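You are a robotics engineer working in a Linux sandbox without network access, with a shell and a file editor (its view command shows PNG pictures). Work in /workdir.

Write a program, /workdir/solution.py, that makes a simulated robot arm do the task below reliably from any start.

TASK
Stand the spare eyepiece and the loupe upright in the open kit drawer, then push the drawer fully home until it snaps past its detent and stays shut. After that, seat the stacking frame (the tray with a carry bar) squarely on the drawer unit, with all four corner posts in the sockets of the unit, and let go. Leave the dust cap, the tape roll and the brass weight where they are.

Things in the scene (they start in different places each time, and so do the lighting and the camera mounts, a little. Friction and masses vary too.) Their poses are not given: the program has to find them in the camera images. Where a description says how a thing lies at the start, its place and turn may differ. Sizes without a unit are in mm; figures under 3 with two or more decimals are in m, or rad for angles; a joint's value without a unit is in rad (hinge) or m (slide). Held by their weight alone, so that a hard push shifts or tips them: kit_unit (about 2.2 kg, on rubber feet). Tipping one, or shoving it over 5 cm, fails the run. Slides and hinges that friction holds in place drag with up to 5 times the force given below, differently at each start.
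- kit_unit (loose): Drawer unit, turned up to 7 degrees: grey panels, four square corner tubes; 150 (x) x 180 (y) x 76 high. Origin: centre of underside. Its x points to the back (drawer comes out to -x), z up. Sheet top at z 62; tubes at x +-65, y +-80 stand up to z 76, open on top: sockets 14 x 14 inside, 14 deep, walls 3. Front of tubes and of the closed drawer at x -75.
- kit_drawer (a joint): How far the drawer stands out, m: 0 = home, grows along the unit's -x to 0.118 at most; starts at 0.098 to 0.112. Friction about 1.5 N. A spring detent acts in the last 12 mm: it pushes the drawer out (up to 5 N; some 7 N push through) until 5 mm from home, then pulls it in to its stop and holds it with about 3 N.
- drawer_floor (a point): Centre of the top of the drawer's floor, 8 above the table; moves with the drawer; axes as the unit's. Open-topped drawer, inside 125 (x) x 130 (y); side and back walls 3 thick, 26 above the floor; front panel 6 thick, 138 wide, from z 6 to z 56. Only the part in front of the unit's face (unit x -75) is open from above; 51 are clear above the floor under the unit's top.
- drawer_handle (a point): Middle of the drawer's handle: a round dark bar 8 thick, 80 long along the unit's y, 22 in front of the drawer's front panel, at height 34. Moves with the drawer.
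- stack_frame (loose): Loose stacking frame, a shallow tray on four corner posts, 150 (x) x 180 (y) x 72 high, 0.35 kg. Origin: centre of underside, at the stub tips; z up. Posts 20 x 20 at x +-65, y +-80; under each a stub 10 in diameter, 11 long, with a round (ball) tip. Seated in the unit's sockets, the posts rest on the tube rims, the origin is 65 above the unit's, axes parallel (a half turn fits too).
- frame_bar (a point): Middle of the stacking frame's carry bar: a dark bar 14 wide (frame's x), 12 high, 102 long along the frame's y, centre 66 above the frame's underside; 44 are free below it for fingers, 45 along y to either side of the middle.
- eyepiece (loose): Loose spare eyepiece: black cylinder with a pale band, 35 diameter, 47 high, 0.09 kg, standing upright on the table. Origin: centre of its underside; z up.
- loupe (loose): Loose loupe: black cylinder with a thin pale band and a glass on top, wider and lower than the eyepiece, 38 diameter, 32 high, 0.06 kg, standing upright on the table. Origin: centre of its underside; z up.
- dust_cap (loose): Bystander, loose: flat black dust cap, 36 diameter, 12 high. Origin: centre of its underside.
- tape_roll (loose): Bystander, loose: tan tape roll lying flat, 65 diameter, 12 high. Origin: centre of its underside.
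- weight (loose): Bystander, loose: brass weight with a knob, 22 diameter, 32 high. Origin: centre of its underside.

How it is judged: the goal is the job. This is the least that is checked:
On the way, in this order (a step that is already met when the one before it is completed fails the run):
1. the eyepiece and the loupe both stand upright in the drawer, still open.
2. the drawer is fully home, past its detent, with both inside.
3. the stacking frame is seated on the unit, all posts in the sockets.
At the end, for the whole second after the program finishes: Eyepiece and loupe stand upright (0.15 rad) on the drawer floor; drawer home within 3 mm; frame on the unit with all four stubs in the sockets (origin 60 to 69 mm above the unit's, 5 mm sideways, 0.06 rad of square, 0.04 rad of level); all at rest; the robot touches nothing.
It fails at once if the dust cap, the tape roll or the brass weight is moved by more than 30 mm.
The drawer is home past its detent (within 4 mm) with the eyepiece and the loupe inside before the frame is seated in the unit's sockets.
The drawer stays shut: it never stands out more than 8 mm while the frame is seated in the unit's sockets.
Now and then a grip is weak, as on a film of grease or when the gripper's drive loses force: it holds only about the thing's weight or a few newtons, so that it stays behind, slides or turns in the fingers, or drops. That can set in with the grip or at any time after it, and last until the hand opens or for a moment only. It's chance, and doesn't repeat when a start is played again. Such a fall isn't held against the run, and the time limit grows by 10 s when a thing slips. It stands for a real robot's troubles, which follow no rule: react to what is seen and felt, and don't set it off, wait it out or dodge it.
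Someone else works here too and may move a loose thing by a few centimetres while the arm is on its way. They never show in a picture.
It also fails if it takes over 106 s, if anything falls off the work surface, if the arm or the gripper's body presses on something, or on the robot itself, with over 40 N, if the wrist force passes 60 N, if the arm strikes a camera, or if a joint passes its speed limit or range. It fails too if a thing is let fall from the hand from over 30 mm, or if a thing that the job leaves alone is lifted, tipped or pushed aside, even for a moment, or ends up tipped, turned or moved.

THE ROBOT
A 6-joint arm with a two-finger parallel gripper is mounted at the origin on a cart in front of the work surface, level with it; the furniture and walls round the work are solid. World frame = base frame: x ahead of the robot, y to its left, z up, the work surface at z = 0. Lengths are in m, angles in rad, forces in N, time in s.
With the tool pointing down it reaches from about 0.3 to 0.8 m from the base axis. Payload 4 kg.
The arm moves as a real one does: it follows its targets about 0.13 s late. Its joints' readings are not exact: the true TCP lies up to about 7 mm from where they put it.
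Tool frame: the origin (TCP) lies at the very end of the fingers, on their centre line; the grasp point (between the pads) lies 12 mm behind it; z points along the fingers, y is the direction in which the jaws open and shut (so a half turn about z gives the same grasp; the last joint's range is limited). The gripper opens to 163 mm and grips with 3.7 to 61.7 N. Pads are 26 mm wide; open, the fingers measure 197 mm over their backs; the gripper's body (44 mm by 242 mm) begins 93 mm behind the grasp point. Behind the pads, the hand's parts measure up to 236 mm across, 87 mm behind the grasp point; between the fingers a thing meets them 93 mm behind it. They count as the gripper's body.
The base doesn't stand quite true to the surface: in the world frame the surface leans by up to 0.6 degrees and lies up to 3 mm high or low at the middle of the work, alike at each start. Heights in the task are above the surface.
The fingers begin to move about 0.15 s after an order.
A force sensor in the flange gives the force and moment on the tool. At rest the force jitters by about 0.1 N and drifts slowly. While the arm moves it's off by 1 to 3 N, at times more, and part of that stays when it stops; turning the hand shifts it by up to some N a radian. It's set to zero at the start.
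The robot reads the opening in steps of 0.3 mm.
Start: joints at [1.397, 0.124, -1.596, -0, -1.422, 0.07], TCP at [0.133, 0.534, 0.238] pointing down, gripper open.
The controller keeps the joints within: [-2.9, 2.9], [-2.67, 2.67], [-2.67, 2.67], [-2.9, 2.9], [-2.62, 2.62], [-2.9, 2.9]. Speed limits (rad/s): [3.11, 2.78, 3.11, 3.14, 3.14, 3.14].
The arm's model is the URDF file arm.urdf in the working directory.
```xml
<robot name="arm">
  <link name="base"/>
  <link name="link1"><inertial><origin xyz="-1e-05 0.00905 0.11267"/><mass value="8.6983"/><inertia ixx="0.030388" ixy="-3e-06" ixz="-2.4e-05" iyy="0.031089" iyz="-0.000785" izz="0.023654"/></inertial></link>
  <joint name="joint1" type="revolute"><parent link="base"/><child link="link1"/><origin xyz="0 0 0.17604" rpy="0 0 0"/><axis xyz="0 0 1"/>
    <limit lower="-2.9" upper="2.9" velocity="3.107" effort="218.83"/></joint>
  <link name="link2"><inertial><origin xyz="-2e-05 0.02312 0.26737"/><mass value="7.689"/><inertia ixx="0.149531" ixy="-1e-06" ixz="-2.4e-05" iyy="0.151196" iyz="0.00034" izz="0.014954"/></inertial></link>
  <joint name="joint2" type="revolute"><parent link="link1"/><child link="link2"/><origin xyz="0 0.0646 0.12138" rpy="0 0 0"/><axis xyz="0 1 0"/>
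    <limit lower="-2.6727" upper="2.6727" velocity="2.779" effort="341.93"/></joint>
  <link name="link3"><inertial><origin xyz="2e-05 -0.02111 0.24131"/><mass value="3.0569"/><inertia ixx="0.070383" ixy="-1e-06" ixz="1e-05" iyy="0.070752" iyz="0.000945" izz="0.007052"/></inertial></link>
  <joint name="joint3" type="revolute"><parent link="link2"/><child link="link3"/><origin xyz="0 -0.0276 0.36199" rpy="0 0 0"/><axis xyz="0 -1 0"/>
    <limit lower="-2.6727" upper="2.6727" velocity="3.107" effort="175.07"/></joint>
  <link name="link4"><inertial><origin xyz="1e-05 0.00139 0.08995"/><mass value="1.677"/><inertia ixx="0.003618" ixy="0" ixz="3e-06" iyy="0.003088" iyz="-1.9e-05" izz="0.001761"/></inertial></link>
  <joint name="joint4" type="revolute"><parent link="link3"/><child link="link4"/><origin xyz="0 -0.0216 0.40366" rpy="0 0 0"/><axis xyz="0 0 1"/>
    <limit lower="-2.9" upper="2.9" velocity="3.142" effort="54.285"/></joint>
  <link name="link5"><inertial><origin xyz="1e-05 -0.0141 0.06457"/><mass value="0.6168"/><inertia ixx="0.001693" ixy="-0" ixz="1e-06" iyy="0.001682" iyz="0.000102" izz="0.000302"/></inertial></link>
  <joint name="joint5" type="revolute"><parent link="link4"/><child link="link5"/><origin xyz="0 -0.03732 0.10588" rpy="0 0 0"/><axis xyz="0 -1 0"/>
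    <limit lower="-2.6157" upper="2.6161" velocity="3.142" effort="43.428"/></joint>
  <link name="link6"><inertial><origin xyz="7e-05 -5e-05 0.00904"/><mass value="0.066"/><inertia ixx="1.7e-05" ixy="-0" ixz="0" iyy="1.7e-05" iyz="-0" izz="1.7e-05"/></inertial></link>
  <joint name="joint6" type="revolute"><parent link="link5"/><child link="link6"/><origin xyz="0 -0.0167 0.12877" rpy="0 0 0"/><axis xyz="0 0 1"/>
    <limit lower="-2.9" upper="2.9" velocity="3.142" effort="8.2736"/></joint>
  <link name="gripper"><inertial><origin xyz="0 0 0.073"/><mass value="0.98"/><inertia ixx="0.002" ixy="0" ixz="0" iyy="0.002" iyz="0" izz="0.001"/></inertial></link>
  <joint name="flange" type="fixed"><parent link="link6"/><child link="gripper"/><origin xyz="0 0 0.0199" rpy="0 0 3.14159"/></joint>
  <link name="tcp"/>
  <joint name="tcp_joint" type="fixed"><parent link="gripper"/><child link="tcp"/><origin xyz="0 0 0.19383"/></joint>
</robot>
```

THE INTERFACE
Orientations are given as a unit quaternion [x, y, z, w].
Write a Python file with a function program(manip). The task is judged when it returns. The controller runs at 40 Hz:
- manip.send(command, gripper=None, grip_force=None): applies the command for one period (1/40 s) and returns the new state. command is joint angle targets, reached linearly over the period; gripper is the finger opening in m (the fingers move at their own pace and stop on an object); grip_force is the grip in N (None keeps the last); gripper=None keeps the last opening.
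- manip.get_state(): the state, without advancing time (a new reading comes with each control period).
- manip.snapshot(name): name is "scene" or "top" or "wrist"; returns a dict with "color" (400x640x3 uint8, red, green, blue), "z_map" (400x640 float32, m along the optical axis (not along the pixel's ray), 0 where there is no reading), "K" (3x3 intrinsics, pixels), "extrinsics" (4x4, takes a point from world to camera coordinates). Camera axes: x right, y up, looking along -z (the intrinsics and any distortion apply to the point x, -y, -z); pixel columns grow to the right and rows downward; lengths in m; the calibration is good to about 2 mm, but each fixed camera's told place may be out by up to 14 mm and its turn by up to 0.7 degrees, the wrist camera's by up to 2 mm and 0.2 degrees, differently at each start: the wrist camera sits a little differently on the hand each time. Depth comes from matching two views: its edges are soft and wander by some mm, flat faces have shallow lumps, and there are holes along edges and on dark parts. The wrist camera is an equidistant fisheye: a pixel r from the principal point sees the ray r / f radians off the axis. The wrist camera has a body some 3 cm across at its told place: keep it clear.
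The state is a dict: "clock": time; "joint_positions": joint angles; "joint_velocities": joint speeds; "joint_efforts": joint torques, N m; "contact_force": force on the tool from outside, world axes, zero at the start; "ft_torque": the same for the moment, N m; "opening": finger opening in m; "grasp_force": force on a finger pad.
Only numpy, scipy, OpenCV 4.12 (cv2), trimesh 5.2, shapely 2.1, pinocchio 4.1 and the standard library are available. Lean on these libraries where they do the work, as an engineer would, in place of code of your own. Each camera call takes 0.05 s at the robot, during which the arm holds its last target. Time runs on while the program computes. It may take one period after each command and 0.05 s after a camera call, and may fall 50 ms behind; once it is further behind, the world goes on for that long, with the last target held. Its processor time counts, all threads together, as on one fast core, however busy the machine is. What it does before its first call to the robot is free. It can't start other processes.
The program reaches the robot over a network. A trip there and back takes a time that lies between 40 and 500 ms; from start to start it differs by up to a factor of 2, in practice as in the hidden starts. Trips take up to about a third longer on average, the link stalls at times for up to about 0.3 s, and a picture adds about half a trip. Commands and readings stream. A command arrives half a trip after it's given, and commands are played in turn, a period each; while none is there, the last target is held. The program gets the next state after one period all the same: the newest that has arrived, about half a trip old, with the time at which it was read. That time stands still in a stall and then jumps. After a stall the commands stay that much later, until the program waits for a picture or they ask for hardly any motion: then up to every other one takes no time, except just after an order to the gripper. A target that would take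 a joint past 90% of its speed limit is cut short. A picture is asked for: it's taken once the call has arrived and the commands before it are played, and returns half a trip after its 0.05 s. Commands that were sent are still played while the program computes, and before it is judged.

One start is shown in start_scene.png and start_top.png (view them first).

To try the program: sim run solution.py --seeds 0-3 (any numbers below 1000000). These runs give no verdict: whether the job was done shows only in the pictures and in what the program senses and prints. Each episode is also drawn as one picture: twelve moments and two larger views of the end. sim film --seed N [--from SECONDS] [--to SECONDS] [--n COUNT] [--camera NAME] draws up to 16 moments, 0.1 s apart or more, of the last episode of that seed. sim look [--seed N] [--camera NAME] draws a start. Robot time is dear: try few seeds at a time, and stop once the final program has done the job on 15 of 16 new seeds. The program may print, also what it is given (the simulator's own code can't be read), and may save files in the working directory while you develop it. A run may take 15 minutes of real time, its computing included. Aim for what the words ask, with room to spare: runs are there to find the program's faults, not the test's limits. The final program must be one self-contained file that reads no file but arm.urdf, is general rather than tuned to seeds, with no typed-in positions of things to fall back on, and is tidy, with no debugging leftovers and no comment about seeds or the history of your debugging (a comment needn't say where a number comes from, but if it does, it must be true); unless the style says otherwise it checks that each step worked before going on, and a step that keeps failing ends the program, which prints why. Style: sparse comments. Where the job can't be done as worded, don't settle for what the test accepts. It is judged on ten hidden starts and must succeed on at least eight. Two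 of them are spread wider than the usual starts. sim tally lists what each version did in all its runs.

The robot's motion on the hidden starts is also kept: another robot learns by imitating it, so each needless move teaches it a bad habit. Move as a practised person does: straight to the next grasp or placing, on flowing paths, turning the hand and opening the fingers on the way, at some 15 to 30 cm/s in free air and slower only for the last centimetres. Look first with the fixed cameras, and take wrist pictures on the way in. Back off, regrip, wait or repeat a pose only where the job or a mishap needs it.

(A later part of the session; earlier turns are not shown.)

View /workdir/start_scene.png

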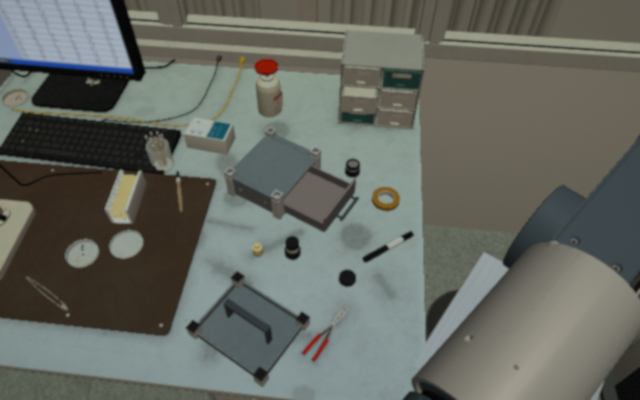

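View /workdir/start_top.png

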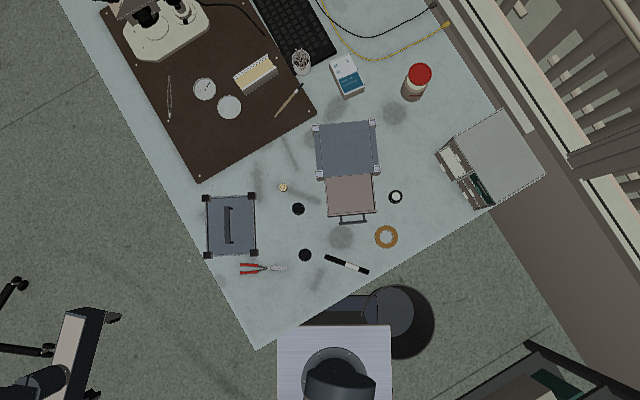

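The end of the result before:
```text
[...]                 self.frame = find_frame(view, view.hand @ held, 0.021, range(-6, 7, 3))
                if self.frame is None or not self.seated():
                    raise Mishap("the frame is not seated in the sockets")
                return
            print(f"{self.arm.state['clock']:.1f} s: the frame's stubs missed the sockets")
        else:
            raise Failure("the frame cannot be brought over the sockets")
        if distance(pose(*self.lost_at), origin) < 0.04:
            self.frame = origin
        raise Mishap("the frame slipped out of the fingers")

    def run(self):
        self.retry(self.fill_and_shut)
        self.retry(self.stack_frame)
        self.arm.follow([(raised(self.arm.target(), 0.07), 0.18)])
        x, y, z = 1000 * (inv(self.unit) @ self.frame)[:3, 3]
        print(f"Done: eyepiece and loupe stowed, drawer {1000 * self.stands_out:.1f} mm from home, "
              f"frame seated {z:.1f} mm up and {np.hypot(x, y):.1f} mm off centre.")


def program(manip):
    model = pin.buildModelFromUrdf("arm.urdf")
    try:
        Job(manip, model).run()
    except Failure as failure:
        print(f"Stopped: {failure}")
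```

```bash
cd /workdir && sim run solution.py --seeds 104-109
```

```text
seed 104: ran (33.04 s, 0.53 s of it while the program computed)
  peaks (forces smoothed over 0.04 s; joint_speed as a share of its limit): {'wrist_N': 10.11, 'joint_speed': 0.5}
  printed:
    Done: eyepiece and loupe stowed, drawer 0.1 mm from home, frame seated 65.4 mm up and 0.3 mm off centre.
seed 105: ran (34.23 s, 0.53 s of it while the program computed)
  peaks (forces smoothed over 0.04 s; joint_speed as a share of its limit): {'wrist_N': 11.42, 'joint_speed': 0.5}; upsets: ['eyepiece was moved 29 mm at 11.1 s']
  printed:
    Done: eyepiece and loupe stowed, drawer 0.5 mm from home, frame seated 65.3 mm up and 0.9 mm off centre.
seed 106: ran (35.07 s, 0.58 s of it while the program computed)
  peaks (forces smoothed over 0.04 s; joint_speed as a share of its limit): {'wrist_N': 12.11, 'joint_speed': 0.54}
  printed:
    5.6 s: the grip is weak, gripping again
    Done: eyepiece and loupe stowed, drawer -0.4 mm from home, frame seated 65.1 mm up and 0.1 mm off centre.
seed 107: ran (34.14 s, 0.7 s of it while the program computed)
  peaks (forces smoothed over 0.04 s; joint_speed as a share of its limit): {'wrist_N': 25.87, 'joint_speed': 0.36}
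  printed:
    Done: eyepiece and loupe stowed, drawer 0.1 mm from home, frame seated 65.3 mm up and 0.2 mm off centre.
seed 108: ran (30.61 s, 0.39 s of it while the program computed)
  peaks (forces smoothed over 0.04 s; joint_speed as a share of its limit): {'wrist_N': 10.5, 'joint_speed': 0.5}; upsets: ['eyepiece was moved 27 mm at 2.4 s']
  printed:
    Done: eyepiece and loupe stowed, drawer 0.1 mm from home, frame seated 65.4 mm up and 0.8 mm off centre.
seed 109: ran (33.7 s, 0.57 s of it while the program computed)
  peaks (forces smoothed over 0.04 s; joint_speed as a share of its limit): {'wrist_N': 19.17, 'joint_speed': 0.5}
  printed:
    Done: eyepiece and loupe stowed, drawer -0.2 mm from home, frame seated 65.3 mm up and 1.1 mm off centre.
seed 104 drawn, picture: /workdir/pics/film_55_104.png
seed 105 drawn, picture: /workdir/pics/film_55_105.png
seed 106 drawn, picture: /workdir/pics/film_55_106.png
seed 107 drawn, picture: /workdir/pics/film_55_107.png
seed 108 drawn, picture: /workdir/pics/film_55_108.png
seed 109 drawn, picture: /workdir/pics/film_55_109.png
6 run
```

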